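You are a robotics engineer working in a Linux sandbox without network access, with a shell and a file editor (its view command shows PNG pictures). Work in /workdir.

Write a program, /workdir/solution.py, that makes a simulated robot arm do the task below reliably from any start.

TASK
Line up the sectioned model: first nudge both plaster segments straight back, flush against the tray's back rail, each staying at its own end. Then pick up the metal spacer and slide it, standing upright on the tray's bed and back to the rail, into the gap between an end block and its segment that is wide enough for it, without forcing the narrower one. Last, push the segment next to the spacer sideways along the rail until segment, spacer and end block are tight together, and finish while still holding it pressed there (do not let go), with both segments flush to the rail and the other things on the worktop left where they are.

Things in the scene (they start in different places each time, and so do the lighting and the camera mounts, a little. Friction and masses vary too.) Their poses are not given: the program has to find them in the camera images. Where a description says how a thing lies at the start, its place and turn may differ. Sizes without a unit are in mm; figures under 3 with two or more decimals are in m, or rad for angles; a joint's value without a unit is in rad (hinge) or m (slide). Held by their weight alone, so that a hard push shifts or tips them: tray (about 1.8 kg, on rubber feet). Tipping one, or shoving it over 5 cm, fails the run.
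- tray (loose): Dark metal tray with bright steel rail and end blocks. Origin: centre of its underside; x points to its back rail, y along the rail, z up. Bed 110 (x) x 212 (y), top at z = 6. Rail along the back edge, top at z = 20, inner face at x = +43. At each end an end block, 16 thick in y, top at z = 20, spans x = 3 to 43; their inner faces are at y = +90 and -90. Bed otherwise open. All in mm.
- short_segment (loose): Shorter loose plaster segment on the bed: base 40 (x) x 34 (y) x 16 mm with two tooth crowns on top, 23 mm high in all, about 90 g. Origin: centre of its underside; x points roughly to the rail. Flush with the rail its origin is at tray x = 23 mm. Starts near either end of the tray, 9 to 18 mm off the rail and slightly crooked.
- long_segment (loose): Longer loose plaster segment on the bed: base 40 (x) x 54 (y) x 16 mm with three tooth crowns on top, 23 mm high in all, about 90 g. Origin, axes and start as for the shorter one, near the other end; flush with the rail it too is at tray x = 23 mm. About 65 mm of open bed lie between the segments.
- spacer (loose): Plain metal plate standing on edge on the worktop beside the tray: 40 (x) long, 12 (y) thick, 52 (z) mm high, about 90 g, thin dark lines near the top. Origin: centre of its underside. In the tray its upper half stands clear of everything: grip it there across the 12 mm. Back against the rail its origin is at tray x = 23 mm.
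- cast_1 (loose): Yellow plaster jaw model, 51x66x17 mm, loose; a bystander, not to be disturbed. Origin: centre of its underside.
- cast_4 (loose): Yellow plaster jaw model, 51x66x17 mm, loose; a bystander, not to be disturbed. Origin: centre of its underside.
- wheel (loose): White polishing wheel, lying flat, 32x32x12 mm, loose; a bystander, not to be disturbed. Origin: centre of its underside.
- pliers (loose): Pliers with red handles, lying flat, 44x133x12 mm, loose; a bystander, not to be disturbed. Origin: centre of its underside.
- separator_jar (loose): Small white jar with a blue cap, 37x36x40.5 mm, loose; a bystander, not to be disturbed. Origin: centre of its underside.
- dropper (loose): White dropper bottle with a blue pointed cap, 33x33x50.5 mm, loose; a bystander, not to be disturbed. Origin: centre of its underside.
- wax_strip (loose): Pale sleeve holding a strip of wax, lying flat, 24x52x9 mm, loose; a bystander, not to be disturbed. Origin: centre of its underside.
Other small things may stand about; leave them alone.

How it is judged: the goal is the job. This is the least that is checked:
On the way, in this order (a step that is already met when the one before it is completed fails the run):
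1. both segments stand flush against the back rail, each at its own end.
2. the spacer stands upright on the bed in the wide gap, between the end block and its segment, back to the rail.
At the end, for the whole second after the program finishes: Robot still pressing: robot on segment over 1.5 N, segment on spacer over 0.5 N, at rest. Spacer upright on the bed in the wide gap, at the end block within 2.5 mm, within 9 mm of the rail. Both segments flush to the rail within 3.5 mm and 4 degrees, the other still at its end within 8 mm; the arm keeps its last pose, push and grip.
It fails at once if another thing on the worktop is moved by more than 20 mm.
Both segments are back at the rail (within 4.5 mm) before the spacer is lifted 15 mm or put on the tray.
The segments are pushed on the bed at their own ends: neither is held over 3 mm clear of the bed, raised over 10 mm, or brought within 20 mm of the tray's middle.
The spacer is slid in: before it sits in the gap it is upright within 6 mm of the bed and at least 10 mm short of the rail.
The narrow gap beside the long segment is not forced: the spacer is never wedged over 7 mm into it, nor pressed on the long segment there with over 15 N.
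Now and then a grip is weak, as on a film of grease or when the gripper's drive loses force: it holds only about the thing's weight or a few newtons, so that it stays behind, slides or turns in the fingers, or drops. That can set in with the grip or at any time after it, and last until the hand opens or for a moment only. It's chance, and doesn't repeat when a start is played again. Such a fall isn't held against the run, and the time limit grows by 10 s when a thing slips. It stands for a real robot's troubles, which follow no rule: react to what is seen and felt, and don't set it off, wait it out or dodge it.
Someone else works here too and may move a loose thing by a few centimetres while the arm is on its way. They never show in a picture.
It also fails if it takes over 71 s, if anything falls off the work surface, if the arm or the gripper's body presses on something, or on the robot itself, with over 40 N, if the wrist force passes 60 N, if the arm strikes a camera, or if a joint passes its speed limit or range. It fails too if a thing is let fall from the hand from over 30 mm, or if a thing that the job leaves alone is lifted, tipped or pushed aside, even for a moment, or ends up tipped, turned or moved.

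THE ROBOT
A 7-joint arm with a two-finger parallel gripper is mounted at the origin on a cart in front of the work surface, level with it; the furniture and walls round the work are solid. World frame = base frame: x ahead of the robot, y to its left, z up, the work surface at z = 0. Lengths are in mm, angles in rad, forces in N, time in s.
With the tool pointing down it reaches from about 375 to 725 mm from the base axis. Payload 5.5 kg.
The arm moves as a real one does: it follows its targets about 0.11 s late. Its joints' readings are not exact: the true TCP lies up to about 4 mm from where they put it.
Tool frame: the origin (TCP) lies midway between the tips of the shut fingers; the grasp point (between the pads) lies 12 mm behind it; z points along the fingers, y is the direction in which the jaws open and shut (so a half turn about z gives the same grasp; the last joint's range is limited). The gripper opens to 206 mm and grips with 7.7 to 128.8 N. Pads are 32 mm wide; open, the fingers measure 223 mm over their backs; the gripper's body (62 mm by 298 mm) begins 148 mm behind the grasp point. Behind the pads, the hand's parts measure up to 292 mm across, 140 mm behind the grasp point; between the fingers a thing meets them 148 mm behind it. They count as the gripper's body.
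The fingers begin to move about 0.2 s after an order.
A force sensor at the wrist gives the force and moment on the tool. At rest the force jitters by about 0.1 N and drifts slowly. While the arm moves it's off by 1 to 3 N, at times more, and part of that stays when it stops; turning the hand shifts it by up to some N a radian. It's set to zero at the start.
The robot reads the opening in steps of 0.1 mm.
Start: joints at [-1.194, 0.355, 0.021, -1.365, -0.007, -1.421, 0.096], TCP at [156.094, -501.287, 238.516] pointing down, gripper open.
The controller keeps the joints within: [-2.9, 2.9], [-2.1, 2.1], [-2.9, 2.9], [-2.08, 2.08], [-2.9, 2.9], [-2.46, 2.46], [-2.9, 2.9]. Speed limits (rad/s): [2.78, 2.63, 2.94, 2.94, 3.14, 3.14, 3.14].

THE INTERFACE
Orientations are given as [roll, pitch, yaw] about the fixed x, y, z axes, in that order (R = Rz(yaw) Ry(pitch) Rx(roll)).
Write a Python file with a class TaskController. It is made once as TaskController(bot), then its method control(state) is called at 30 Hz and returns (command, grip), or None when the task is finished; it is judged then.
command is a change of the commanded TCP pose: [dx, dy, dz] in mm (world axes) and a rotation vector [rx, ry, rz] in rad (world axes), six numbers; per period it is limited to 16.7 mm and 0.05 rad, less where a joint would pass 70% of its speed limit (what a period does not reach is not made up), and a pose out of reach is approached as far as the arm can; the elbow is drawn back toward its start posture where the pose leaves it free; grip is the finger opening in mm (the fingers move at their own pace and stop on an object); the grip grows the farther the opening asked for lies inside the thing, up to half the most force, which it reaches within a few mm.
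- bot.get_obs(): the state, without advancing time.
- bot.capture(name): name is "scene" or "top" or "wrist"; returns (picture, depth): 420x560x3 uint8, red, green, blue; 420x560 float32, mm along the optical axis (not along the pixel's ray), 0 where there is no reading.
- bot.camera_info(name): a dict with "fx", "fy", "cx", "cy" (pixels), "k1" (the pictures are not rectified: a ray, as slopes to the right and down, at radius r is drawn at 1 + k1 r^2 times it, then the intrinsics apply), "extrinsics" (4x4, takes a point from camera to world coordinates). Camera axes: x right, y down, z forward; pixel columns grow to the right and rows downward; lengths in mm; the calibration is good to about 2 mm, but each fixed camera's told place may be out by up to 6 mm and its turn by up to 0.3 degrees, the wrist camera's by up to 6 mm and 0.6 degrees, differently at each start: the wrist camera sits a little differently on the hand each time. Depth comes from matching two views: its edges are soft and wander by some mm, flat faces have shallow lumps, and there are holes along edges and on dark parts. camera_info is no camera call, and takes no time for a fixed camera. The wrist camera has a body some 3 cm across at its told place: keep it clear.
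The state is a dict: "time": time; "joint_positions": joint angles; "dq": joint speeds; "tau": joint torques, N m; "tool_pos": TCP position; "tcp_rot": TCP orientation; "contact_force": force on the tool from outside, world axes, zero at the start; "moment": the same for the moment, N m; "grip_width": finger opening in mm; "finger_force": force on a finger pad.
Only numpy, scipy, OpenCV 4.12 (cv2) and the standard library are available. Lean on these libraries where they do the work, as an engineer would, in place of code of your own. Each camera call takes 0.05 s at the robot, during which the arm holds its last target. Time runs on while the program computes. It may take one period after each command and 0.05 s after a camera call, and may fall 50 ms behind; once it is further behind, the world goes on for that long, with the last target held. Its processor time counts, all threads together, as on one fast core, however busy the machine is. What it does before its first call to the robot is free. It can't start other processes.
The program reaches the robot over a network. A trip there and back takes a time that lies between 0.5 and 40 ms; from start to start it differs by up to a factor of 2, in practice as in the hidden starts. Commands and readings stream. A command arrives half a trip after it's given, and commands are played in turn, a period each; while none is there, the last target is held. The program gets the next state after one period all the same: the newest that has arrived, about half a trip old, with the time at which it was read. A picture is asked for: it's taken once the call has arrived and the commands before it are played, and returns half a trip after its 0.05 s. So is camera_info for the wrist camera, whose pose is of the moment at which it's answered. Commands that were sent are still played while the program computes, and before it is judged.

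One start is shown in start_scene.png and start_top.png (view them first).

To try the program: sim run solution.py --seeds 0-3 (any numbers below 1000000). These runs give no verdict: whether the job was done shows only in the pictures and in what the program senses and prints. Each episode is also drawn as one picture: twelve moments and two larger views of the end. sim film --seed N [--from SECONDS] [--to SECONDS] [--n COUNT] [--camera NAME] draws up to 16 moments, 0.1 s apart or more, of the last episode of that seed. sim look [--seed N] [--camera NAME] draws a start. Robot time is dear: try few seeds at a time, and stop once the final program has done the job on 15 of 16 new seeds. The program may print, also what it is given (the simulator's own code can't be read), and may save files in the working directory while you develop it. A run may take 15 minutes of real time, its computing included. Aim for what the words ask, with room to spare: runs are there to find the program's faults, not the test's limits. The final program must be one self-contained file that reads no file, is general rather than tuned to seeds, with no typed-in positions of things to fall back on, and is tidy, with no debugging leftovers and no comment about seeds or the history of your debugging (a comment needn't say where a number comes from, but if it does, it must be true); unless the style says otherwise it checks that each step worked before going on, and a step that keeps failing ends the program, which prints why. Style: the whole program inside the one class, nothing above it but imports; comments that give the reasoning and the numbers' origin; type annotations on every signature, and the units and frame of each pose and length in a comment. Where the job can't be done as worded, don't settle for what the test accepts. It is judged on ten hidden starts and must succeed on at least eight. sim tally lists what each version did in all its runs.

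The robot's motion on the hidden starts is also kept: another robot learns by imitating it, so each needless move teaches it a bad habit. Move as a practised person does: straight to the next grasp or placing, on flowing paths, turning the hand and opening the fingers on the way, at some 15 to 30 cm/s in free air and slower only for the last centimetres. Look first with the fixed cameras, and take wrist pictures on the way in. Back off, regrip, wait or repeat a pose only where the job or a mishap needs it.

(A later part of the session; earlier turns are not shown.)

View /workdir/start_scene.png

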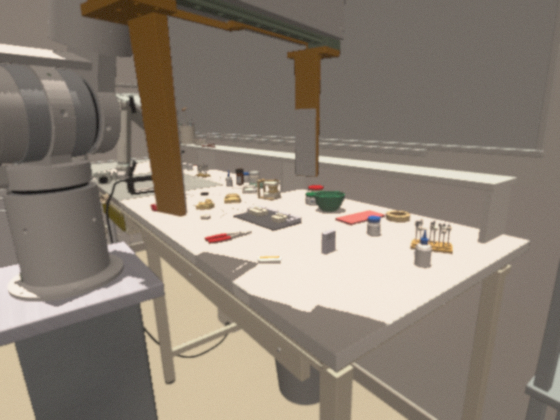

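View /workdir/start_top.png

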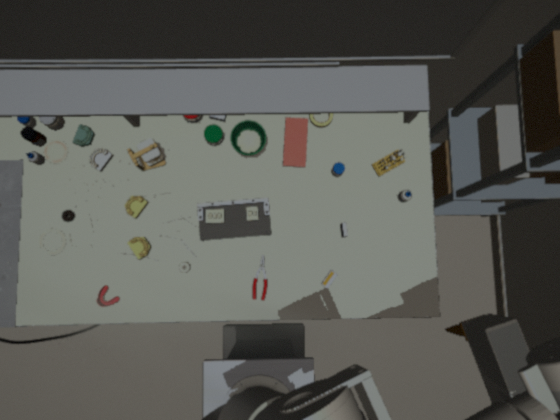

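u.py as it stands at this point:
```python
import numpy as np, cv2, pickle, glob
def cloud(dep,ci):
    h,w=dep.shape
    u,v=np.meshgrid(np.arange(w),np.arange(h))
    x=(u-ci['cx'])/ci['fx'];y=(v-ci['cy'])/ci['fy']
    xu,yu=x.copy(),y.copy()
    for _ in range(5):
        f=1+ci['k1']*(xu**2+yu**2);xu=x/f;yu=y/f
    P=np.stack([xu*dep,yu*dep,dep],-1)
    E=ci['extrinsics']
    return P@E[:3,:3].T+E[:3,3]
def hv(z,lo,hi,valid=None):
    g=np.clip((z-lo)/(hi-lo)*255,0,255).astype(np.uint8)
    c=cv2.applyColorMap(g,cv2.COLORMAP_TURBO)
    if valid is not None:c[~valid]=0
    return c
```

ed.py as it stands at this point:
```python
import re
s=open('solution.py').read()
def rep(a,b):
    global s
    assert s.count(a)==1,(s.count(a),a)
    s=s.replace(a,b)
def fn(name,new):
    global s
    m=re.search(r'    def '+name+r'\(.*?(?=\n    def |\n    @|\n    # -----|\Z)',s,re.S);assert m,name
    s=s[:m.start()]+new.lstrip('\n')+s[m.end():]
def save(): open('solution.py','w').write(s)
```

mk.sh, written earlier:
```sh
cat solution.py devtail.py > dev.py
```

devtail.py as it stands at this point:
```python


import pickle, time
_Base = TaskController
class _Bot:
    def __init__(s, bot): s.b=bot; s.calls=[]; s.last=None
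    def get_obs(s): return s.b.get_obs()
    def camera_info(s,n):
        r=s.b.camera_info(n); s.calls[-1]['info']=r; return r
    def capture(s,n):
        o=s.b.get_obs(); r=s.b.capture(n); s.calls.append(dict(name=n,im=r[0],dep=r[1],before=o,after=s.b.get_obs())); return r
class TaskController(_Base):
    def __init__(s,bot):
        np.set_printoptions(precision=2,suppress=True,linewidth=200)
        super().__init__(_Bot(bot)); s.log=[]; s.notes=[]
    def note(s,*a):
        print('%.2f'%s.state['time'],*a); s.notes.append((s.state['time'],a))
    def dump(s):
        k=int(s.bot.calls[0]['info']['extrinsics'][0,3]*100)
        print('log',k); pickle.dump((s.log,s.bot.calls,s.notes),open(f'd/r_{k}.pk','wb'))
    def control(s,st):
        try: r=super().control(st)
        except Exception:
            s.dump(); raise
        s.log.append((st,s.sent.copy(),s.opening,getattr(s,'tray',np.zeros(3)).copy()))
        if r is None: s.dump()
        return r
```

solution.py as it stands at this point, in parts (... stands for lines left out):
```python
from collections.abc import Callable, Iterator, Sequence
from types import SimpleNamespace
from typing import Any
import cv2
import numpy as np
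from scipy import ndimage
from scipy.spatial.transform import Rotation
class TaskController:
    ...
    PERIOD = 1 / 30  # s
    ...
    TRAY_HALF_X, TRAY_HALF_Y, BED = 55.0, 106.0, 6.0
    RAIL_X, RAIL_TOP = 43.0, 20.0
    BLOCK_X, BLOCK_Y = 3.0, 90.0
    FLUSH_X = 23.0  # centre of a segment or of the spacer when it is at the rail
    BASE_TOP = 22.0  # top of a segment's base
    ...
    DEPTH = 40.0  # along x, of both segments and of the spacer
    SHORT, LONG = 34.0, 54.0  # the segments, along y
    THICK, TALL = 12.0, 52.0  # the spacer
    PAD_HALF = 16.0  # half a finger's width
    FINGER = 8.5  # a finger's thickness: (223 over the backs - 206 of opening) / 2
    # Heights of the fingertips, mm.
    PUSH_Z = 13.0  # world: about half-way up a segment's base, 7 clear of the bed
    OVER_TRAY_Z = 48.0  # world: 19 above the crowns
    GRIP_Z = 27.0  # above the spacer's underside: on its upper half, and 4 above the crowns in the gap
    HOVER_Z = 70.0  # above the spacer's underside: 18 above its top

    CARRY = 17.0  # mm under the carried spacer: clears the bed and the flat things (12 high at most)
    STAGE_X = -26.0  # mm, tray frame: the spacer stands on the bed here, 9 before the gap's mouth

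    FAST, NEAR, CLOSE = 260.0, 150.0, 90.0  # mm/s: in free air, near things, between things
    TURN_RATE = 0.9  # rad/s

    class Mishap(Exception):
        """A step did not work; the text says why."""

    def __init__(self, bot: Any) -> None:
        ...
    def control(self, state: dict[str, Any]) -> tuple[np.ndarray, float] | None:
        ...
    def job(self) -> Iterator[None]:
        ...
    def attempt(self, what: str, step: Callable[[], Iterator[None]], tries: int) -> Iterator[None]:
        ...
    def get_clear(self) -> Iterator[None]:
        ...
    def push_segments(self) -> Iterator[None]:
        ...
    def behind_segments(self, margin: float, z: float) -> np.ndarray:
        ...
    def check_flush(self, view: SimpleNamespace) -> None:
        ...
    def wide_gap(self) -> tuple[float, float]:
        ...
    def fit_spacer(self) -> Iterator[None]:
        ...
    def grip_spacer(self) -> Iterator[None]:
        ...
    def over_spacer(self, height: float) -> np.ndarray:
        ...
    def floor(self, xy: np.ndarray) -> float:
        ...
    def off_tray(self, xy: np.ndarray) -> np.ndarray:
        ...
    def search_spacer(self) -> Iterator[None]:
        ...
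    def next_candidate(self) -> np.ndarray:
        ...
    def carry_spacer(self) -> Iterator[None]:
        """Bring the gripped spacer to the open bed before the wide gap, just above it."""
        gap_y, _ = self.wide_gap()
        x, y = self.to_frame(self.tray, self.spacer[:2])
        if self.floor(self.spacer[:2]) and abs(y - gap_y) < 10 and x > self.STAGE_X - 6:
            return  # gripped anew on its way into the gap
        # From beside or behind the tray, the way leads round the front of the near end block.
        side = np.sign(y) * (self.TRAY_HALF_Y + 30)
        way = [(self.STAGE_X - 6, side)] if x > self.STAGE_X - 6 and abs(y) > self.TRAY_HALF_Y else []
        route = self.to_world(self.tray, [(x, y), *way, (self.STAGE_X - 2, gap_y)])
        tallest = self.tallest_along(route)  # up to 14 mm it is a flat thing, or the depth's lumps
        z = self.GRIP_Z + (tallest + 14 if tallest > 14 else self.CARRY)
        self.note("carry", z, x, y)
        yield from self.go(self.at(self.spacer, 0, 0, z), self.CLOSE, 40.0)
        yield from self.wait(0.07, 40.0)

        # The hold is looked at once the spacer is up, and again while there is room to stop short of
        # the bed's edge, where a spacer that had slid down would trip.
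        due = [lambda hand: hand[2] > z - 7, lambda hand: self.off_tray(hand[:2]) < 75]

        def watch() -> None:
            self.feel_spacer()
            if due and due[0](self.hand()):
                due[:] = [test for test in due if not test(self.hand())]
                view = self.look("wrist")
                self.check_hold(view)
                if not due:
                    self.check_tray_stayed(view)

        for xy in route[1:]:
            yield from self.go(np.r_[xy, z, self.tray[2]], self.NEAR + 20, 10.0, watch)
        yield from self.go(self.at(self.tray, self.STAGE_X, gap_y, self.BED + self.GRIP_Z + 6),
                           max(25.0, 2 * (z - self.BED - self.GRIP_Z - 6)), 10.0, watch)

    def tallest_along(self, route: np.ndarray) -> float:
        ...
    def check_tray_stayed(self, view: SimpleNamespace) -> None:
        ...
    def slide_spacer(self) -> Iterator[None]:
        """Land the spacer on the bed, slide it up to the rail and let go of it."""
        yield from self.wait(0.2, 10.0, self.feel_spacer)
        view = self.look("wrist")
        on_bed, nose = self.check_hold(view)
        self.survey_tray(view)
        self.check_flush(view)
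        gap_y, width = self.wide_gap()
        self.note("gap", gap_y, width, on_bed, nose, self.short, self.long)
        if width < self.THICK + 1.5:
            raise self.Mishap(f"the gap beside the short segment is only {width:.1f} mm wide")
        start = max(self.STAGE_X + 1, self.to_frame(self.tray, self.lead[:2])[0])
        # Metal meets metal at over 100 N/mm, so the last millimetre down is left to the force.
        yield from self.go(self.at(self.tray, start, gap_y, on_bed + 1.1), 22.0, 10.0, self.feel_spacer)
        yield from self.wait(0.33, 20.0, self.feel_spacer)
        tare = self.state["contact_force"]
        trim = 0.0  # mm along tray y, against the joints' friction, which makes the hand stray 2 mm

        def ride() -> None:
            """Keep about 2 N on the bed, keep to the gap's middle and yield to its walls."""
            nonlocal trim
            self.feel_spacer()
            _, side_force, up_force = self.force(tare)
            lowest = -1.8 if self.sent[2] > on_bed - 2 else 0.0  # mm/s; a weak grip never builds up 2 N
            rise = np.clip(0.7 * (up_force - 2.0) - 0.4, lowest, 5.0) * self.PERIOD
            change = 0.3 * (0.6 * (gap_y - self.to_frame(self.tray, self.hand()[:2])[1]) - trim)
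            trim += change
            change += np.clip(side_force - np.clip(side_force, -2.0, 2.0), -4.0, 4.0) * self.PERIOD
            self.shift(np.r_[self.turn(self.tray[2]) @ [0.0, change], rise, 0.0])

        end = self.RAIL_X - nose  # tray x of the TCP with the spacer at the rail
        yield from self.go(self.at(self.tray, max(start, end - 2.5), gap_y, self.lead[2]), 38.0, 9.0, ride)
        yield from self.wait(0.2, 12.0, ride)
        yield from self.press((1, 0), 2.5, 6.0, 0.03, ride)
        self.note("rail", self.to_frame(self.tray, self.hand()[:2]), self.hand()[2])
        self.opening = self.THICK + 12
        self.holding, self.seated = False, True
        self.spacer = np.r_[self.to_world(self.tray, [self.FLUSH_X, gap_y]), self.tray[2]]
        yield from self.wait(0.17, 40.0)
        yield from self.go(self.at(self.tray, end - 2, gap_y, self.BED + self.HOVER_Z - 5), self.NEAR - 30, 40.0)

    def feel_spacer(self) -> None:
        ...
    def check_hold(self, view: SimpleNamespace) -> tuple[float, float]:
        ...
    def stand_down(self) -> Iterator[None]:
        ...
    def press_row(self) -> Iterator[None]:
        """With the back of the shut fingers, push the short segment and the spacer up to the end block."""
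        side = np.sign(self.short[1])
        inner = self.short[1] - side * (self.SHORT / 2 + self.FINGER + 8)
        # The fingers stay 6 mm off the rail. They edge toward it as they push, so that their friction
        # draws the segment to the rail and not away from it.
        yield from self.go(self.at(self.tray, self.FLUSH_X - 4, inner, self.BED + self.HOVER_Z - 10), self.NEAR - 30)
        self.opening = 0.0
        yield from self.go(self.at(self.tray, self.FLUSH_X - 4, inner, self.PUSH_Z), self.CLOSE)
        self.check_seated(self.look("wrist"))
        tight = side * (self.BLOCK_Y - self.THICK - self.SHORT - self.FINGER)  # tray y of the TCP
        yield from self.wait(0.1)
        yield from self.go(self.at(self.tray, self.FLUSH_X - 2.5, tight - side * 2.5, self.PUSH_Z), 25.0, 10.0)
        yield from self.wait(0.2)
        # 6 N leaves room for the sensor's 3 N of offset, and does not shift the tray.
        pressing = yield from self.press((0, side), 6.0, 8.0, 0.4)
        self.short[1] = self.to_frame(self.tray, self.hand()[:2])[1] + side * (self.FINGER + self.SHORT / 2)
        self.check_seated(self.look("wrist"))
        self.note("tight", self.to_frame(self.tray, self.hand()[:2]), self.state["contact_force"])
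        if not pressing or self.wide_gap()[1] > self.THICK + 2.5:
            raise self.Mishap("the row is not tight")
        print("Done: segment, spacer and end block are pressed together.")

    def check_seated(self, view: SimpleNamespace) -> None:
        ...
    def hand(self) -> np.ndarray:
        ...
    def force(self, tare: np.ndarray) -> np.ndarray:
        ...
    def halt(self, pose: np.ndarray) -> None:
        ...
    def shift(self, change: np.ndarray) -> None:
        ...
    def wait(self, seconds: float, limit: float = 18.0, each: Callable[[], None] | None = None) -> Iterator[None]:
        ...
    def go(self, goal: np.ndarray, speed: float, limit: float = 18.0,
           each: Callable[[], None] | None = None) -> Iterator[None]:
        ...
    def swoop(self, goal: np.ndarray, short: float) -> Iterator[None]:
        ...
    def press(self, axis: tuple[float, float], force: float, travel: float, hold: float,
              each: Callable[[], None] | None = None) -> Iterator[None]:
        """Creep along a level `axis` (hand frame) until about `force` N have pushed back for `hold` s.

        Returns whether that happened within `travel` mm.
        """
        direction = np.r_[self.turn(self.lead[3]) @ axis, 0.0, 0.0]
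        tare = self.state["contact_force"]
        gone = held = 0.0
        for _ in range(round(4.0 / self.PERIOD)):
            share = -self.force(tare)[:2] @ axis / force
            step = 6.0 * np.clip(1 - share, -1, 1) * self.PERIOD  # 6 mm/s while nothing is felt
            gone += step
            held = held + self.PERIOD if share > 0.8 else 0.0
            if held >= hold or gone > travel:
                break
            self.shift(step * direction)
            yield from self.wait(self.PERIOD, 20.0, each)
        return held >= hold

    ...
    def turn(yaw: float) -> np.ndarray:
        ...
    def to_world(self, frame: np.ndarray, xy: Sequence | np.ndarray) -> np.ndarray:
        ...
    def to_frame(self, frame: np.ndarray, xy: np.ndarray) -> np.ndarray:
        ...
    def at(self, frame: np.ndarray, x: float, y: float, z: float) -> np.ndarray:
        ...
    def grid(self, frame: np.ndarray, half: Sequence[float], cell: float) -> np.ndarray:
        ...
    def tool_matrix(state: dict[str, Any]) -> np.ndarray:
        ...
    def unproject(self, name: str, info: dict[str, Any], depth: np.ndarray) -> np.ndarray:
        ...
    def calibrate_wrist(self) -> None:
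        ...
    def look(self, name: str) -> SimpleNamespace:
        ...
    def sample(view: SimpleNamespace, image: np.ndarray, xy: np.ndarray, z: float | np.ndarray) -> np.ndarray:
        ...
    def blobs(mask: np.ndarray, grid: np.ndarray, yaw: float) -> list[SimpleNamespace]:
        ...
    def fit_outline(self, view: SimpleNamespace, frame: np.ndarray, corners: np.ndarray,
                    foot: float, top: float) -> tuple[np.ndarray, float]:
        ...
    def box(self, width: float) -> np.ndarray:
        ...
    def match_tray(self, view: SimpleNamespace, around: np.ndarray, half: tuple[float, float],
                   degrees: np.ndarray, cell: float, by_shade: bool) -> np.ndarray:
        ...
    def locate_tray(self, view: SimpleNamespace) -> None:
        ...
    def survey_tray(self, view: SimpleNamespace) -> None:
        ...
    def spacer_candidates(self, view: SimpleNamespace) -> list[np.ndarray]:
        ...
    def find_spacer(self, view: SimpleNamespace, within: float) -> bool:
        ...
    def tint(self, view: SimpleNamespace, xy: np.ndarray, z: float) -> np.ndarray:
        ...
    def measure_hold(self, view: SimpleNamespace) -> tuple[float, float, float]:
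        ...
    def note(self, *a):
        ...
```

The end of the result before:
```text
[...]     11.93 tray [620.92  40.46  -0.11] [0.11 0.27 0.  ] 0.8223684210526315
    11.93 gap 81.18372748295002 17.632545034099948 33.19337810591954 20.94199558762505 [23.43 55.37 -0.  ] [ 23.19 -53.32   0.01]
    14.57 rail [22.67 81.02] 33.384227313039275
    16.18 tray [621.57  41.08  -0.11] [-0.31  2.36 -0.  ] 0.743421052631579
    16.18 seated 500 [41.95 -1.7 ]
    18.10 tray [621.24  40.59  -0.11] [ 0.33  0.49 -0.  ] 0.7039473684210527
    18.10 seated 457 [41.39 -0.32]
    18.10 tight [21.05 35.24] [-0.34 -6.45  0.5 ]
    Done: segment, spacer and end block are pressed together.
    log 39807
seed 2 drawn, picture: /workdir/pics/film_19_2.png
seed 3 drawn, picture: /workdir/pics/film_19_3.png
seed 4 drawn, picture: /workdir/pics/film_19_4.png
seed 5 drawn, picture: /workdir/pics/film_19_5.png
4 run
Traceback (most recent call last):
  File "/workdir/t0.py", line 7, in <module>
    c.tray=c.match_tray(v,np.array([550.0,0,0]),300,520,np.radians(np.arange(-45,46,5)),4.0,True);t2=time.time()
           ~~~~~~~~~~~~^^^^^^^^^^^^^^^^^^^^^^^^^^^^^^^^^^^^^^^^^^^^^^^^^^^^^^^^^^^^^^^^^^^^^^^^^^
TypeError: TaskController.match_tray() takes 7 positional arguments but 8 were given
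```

```bash
cd /workdir; python3 plot.py 42365 7 22; python3 - <<'E'
from u import *
np.set_printoptions(precision=2,suppress=True,linewidth=200)
log,calls,notes=pickle.load(open('d/r_42365.pk','rb'))
for st,s,o,tr in log:
    if 11.2<st['time']<12.2:print(st['time'],s[2].round(2),st['tool_pos']-s[:3],st['tool_pos'][2].round(2),st['contact_force'])
E
```

View /workdir/a.png

View /workdir/pics/film_19_5.png

```text
11.2083 35.8 [-0.77 -0.71  3.34] 39.14 [ 0.28 -0.67 -0.94]
11.2417 35.34 [-0.49 -0.76  3.38] 38.72 [ 0.03 -0.28 -0.79]
11.275 34.95 [-0.13 -0.78  3.32] 38.27 [ 0.35 -0.35 -0.57]
11.3083 34.64 [ 0.25 -0.78  3.13] 37.77 [ 0.42 -0.37 -1.11]
11.3417 34.42 [ 0.63 -0.72  2.85] 37.27 [ 0.11 -0.21 -1.24]
11.375 34.28 [ 0.97 -0.63  2.51] 36.78 [ 0.    0.09 -1.14]
11.4083 34.13 [ 1.24 -0.53  2.21] 36.34 [ 0.58  0.17 -1.31]
11.4417 34.03 [ 1.45 -0.44  1.95] 35.99 [ 0.58  0.21 -1.13]
11.475 33.96 [ 1.55 -0.38  1.76] 35.72 [ 1.14  0.13 -1.2 ]
11.5083 33.9 [ 1.46 -0.33  1.58] 35.48 [ 1.09  0.08 -1.23]
11.5417 33.84 [ 1.09 -0.29  1.43] 35.27 [ 0.54  0.13 -1.22]
11.575 33.78 [ 0.51 -0.25  1.29] 35.07 [ 0.56 -0.2  -1.39]
11.6083 33.72 [-0.25 -0.2   1.18] 34.9 [ 0.27 -0.16 -1.15]
11.6417 33.66 [-1.07 -0.13  1.09] 34.75 [ 0.49 -0.24 -1.31]
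11.675 33.62 [-1.93 -0.04  0.94] 34.56 [ 1.01 -0.22 -0.71]
11.7083 33.57 [-2.97  0.07  0.68] 34.25 [ 0.97  0.09 -0.67]
11.7417 33.52 [-4.2   0.2   0.24] 33.76 [ 0.4   0.19 -0.8 ]
11.775 33.69 [-5.31  0.33 -0.44] 33.25 [-2.54  1.33 14.98]
11.8083 37.01 [ 0.69 -0.23 -3.93] 33.08 [-6.23  2.07 35.45]
11.8417 37.01 [ 1.96 -0.6  -3.82] 33.2 [-3.26 -0.14 15.81]
11.875 37.01 [ 3.43 -0.77 -3.51] 33.5 [ 2.09 -1.25 -1.26]
11.9083 37.01 [ 3.85 -0.79 -3.29] 33.73 [ 1.83 -0.26 -0.73]
11.9417 37.01 [ 3.7  -0.81 -3.18] 33.84 [ 2.27 -0.94  0.31]
11.975 37.01 [ 3.25 -0.77 -3.07] 33.94 [ 1.9  -0.37 -0.89]
12.0083 37.01 [ 2.51 -0.72 -2.93] 34.09 [ 0.63 -0.53 -1.01]
12.0417 37.01 [ 1.68 -0.69 -2.74] 34.27 [ 0.43 -0.81 -1.24]
12.075 37.01 [ 1.01 -0.65 -2.51] 34.5 [ 0.47 -0.15 -1.13]
12.1083 37.01 [ 0.58 -0.61 -2.22] 34.79 [ 0.54 -0.4  -1.28]
12.1417 37.01 [ 0.35 -0.61 -1.89] 35.11 [ 0.6  -0.49 -1.22]
```

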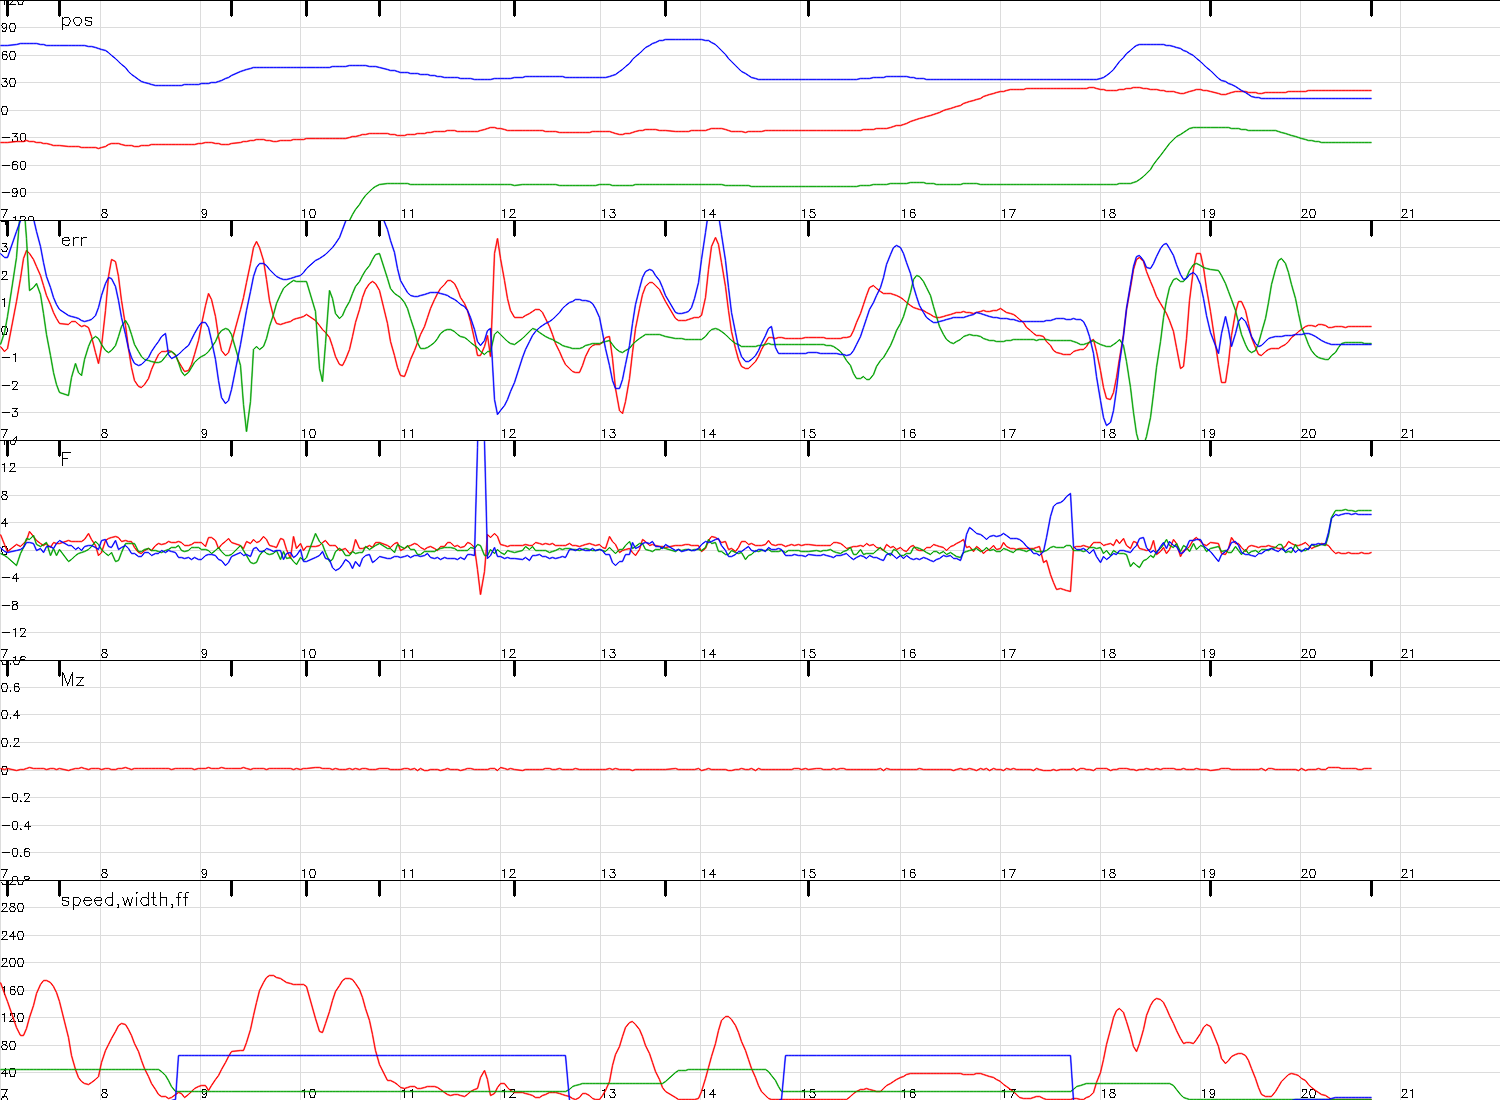

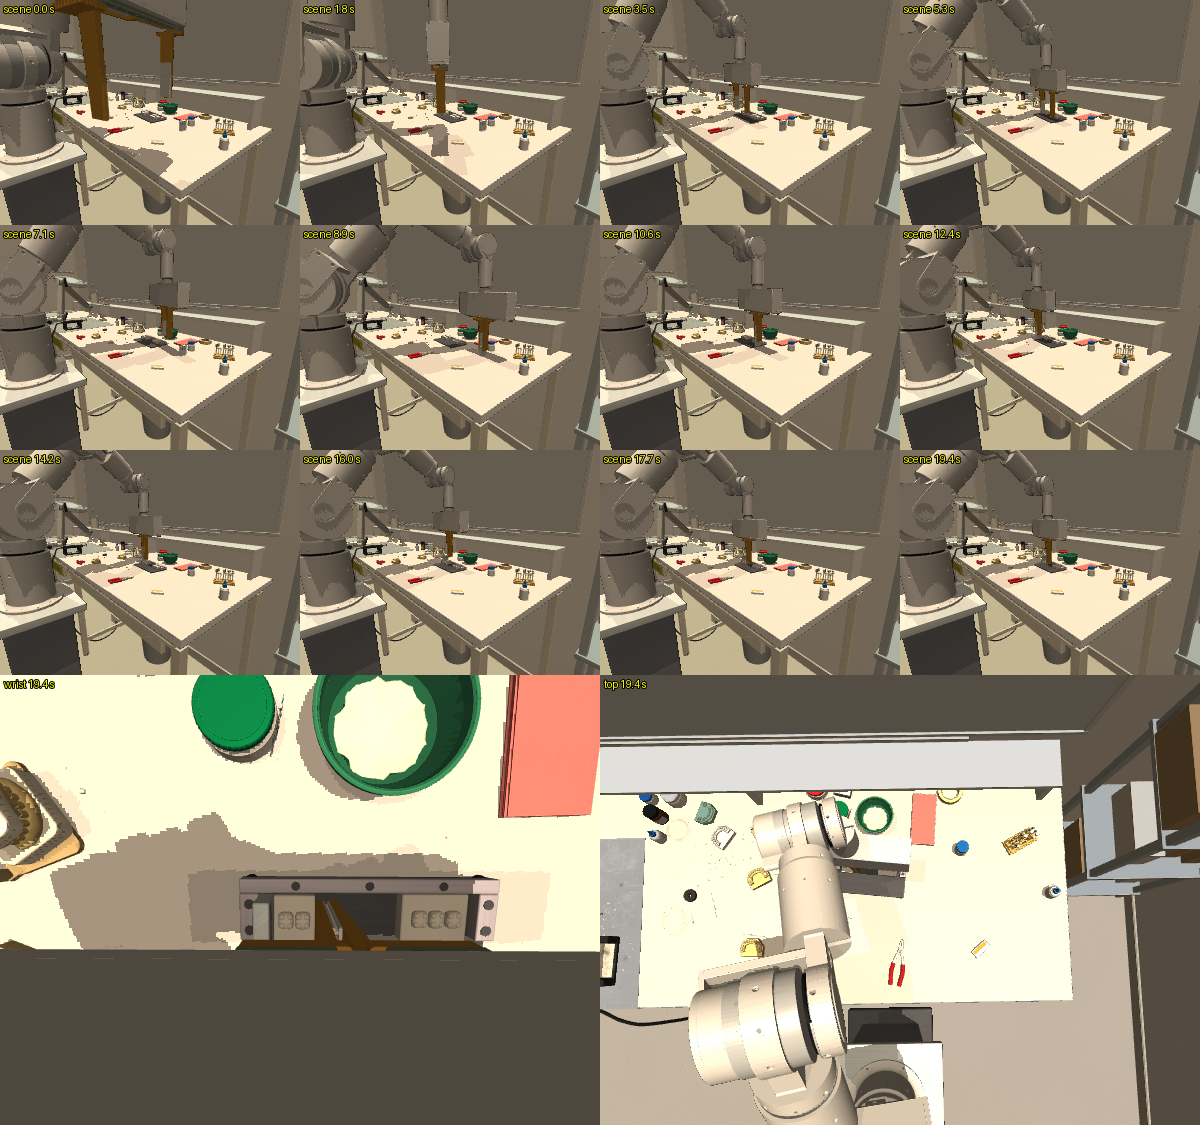

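```bash
cd /workdir; cat > e2.py <<'E'
from ed import *
rep('''    STAGE_X = -26.0  # mm, tray frame: the spacer stands on the bed here, 9 before the gap's mouth
''','''    STAGE_X = -47.0  # mm, tray frame: the run into the gap starts here, 30 before its mouth
''')
rep('''        if self.floor(self.spacer[:2]) and abs(y - gap_y) < 10 and x > self.STAGE_X - 6:
            return  # gripped anew on its way into the gap
''','''        if self.floor(self.spacer[:2]) and abs(y - gap_y) < 10 and x + self.DEPTH / 2 > self.BLOCK_X + 3:
            return  # gripped anew, already in the gap's mouth
''')
rep('''        side = np.sign(y) * (self.TRAY_HALF_Y + 30)
        way = [(self.STAGE_X - 6, side)] if x > self.STAGE_X - 6 and abs(y) > self.TRAY_HALF_Y else []
        route = self.to_world(self.tray, [(x, y), *way, (self.STAGE_X - 2, gap_y)])
''','''        corner = (self.STAGE_X + 10, np.sign(y) * (self.TRAY_HALF_Y + 30))
        way = [corner] if x > corner[0] and abs(y) > self.TRAY_HALF_Y else []
        route = self.to_world(self.tray, [(x, y), *way, (self.STAGE_X, gap_y)])
''')
rep('''        yield from self.go(self.at(self.tray, self.STAGE_X, gap_y, self.BED + self.GRIP_Z + 6),
                           max(25.0, 2 * (z - self.BED - self.GRIP_Z - 6)), 10.0, watch)
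''','''        if z > self.GRIP_Z + self.CARRY:
            yield from self.go(self.at(self.tray, self.STAGE_X, gap_y, self.GRIP_Z + self.CARRY), self.CLOSE, 10.0, watch)
''')
rep('''        """Land the spacer on the bed, slide it up to the rail and let go of it."""
        yield from self.wait(0.2, 10.0, self.feel_spacer)
        view''','''        """Land the spacer on the bed, slide it up to the rail and let go of it.

        Whenever a joint starts or reverses, its friction makes the hand stray by some mm, and metal
        meets metal at over 100 N/mm. So the spacer comes down on a flattening slope, with the joints
        already running, and the last millimetre is left to the force.
        """
        start = self.to_frame(self.tray, self.lead[:2])[0]
        yield from self.go(self.at(self.tray, min(start + 10, self.FLUSH_X - 3), self.wide_gap()[0],
                                   self.BED + self.gripped_at + 4), 30.0, 10.0, self.feel_spacer)
        view''')
rep('''        start = max(self.STAGE_X + 1, self.to_frame(self.tray, self.lead[:2])[0])
        # Metal meets metal at over 100 N/mm, so the last millimetre down is left to the force.
        yield from self.go(self.at(self.tray, start, gap_y, on_bed + 1.1), 22.0, 10.0, self.feel_spacer)
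        yield from self.wait(0.33, 20.0, self.feel_spacer)
''','''        near_rail = self.RAIL_X - nose - 2.5  # tray x of the TCP with the spacer 2.5 mm short of the rail
        yield from self.go(self.at(self.tray, min(start + 19, near_rail), gap_y, on_bed + 1.2), 24.0, 10.0,
                           self.feel_spacer)
''')
rep('''        end = self.RAIL_X - nose  # tray x of the TCP with the spacer at the rail
        yield from self.go(self.at(self.tray, max(start, end - 2.5), gap_y, self.lead[2]), 38.0, 9.0, ride)
''','''        along = self.at(self.tray, near_rail, gap_y, self.lead[2])
        yield from self.go(along, 30.0, 12.0, ride)
''')
rep("self.at(self.tray, end - 2, gap_y,","self.at(self.tray, near_rail, gap_y,")
rep('''        along = self.at(self.tray, near_rail, gap_y, self.lead[2])
        yield from self.go(along, 30.0, 12.0, ride)
''','''        yield from self.go(self.at(self.tray, near_rail, gap_y, self.lead[2]), 30.0, 12.0, ride)
''')
rep('''        # 6 N leaves room for the sensor's 3 N of offset, and does not shift the tray.
        pressing = yield from self.press((0, side), 6.0, 8.0, 0.4)
''','''        tare = self.state["contact_force"]

        def float_up() -> None:
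            """Ease off any bearing down on the segment: the bed's friction would take up the push."""
            self.shift(np.array([0.0, 0.0, np.clip(0.6 * (self.force(tare)[2] - 1.5), 0.0, 3.0) * self.PERIOD, 0.0]))

        # 7 N leaves room for the sensor's 3 N of offset, and does not shift the tray.
        pressing = yield from self.press((0, side), 7.0, 8.0, 0.5, float_up)
''')
save()
E
python3 e2.py; python3 - <<'E'
s=open('/workdir/devtail.py').read()
s=s.replace("        print('%.2f'%s.state['time'],*a); s.notes","        if a[0] not in ('tray','tray?','cands','grip','carry'): print('%.2f'%s.state['time'],*[np.round(x,2) if not isinstance(x,(str,list)) else x for x in a])\n        s.notes")
s=s.replace("    def control(s,st):","""    def job(s):
        yield from super().job()
        F=[]
        for _ in range(30):
            F.append(s.state['contact_force']); yield
        print('after',F[0],F[-1])
    def control(s,st):""")
open('/workdir/devtail.py','w').write(s)
E
sh mk.sh; sim run dev.py --seeds 4,6,7,8 || sim run dev.py --seeds 6-9
```

```text
seed 4: ran (20.21 s, 0.1 s of it while the program computed)
  peaks (forces smoothed over 0.04 s; joint_speed as a share of its limit): {'wrist_N': 9.66, 'joint_speed': 0.32}
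  printed:
    5.38 pushed [-12.98  -0.95] [ 23.29 -54.63   0.02] [23.28 54.65  0.  ]
    7.62 spacer [ 529.33 -279.59    0.33] [ 4.64 -0.94  0.13] 0.67 [37.66 10.98] 0.81 0.04
    9.34 hold 25.42 20.31 -0.01 13.85
    10.09 hold 25.54 20.29 0.01 13.85
    10.82 hold 25.35 20.58 -0.0 13.85
    10.82 gap -80.83 18.34 32.91 20.58 [ 23.47 -54.66   0.  ] [22.63 55.68  0.  ]
    14.40 rail [ 25.76 -81.06] 32.29
    16.00 seated 574 [41.91  0.52]
    17.85 seated 530 [42.15  0.66]
    17.85 tight [ 20.46 -35.51] [1.32 7.24 0.06]
    Done: segment, spacer and end block are pressed together.
    after [1.32 7.24 0.06] [1.3  7.15 0.13]
    log 42365
seed 6: ran (21.11 s, 0.11 s of it while the program computed)
  peaks (forces smoothed over 0.04 s; joint_speed as a share of its limit): {'wrist_N': 9.85, 'joint_speed': 0.2}
  printed:
    5.39 pushed [-12.5   -0.96] [22.86 54.37  0.01] [ 23.42 -56.02   0.01]
    7.34 spacer [ 511.18 -281.66   -0.42] [-1.35  6.25 -0.17] 0.87 [36.84 12.78] 0.78 0.04
    7.83 spacer [ 512.74 -282.16   -0.48] [ 1.56 -0.5  -0.06] 0.67 [35.18 11.2 ] 0.79 0.04
    9.55 hold 24.87 19.53 -0.0 64.15
    10.60 hold 24.71 20.14 -0.01 64.15
    12.25 hold 24.79 19.35 0.02 64.15
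    12.25 gap 81.18 17.64 33.21 19.35 [23.21 55.36 -0.03] [ 22.85 -55.89   0.01]
    15.18 rail [24.26 81.1 ] 33.29
    16.77 seated 551 [41.99 -2.02]
    18.76 seated 628 [40.93 -0.66]
    18.76 tight [20.52 35.02] [ 0.36 -9.64  0.92]
    Done: segment, spacer and end block are pressed together.
    after [ 0.36 -9.64  0.92] [ 0.2  -9.65  1.  ]
    log 40585
seed 7: ran (21.63 s, 0.11 s of it while the program computed)
  peaks (forces smoothed over 0.04 s; joint_speed as a share of its limit): {'wrist_N': 9.5, 'joint_speed': 0.41}
  printed:
    5.62 pushed [-12.57  -0.76] [ 23.16 -58.11   0.  ] [24.04 55.27 -0.  ]
    8.43 spacer [ 516.43 -272.46    0.64] [-5.71  3.99 -0.33] 1.0 [37.43 11.67] 0.82 0.07
    10.47 hold 25.11 21.0 -0.01 64.37
    11.82 hold 25.22 21.15 -0.02 64.37
    12.54 hold 25.35 20.92 -0.02 30.36
    12.54 gap -82.33 15.34 33.16 20.92 [ 22.91 -57.66   0.04] [22.73 56.21  0.  ]
    16.09 rail [ 25.47 -82.58] 33.14
    17.69 seated 630 [41.86 -0.14]
    19.28 seated 646 [41.44  0.14]
    19.28 tight [ 19.72 -35.54] [-0.93  9.29 -0.27]
    Done: segment, spacer and end block are pressed together.
    after [-0.93  9.29 -0.27] [-0.64  9.27 -0.09]
    log 42278
seed 8: ran (22.17 s, 0.11 s of it while the program computed)
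  peaks (forces smoothed over 0.04 s; joint_speed as a share of its limit): {'wrist_N': 10.6, 'joint_speed': 0.22}; upsets: ['spacer was moved 16 mm at 7.5 s']
  printed:
    5.75 pushed [-13.06  -1.25] [23.5  54.9  -0.02] [ 23.24 -54.96  -0.02]
    8.46 spacer [ 480.8  -238.87   -0.14] [10.73 15.1  -0.11] 1.0 [36.12 10.72] 0.84 0.04
    10.28 hold 24.87 20.66 0.01 64.24
    11.72 hold 24.86 20.48 -0.01 64.24
    13.28 hold 24.92 20.48 0.01 64.24
    13.28 gap 81.2 17.61 33.3 20.48 [23.43 55.39  0.01] [ 23.22 -54.44   0.  ]
    16.13 rail [22.76 80.97] 33.47
    17.73 seated 560 [42.31 -2.69]
    19.82 seated 617 [41.44 -0.47]
    19.82 tight [20.59 35.96] [ 2.95 -6.51  0.78]
    Done: segment, spacer and end block are pressed together.
    after [ 2.95 -6.51  0.78] [ 2.5  -6.81  1.33]
    log 39694
seed 4 drawn, picture: /workdir/pics/film_23_4.png
seed 6 drawn, picture: /workdir/pics/film_23_6.png
seed 7 drawn, picture: /workdir/pics/film_23_7.png
seed 8 drawn, picture: /workdir/pics/film_23_8.png
4 run
```

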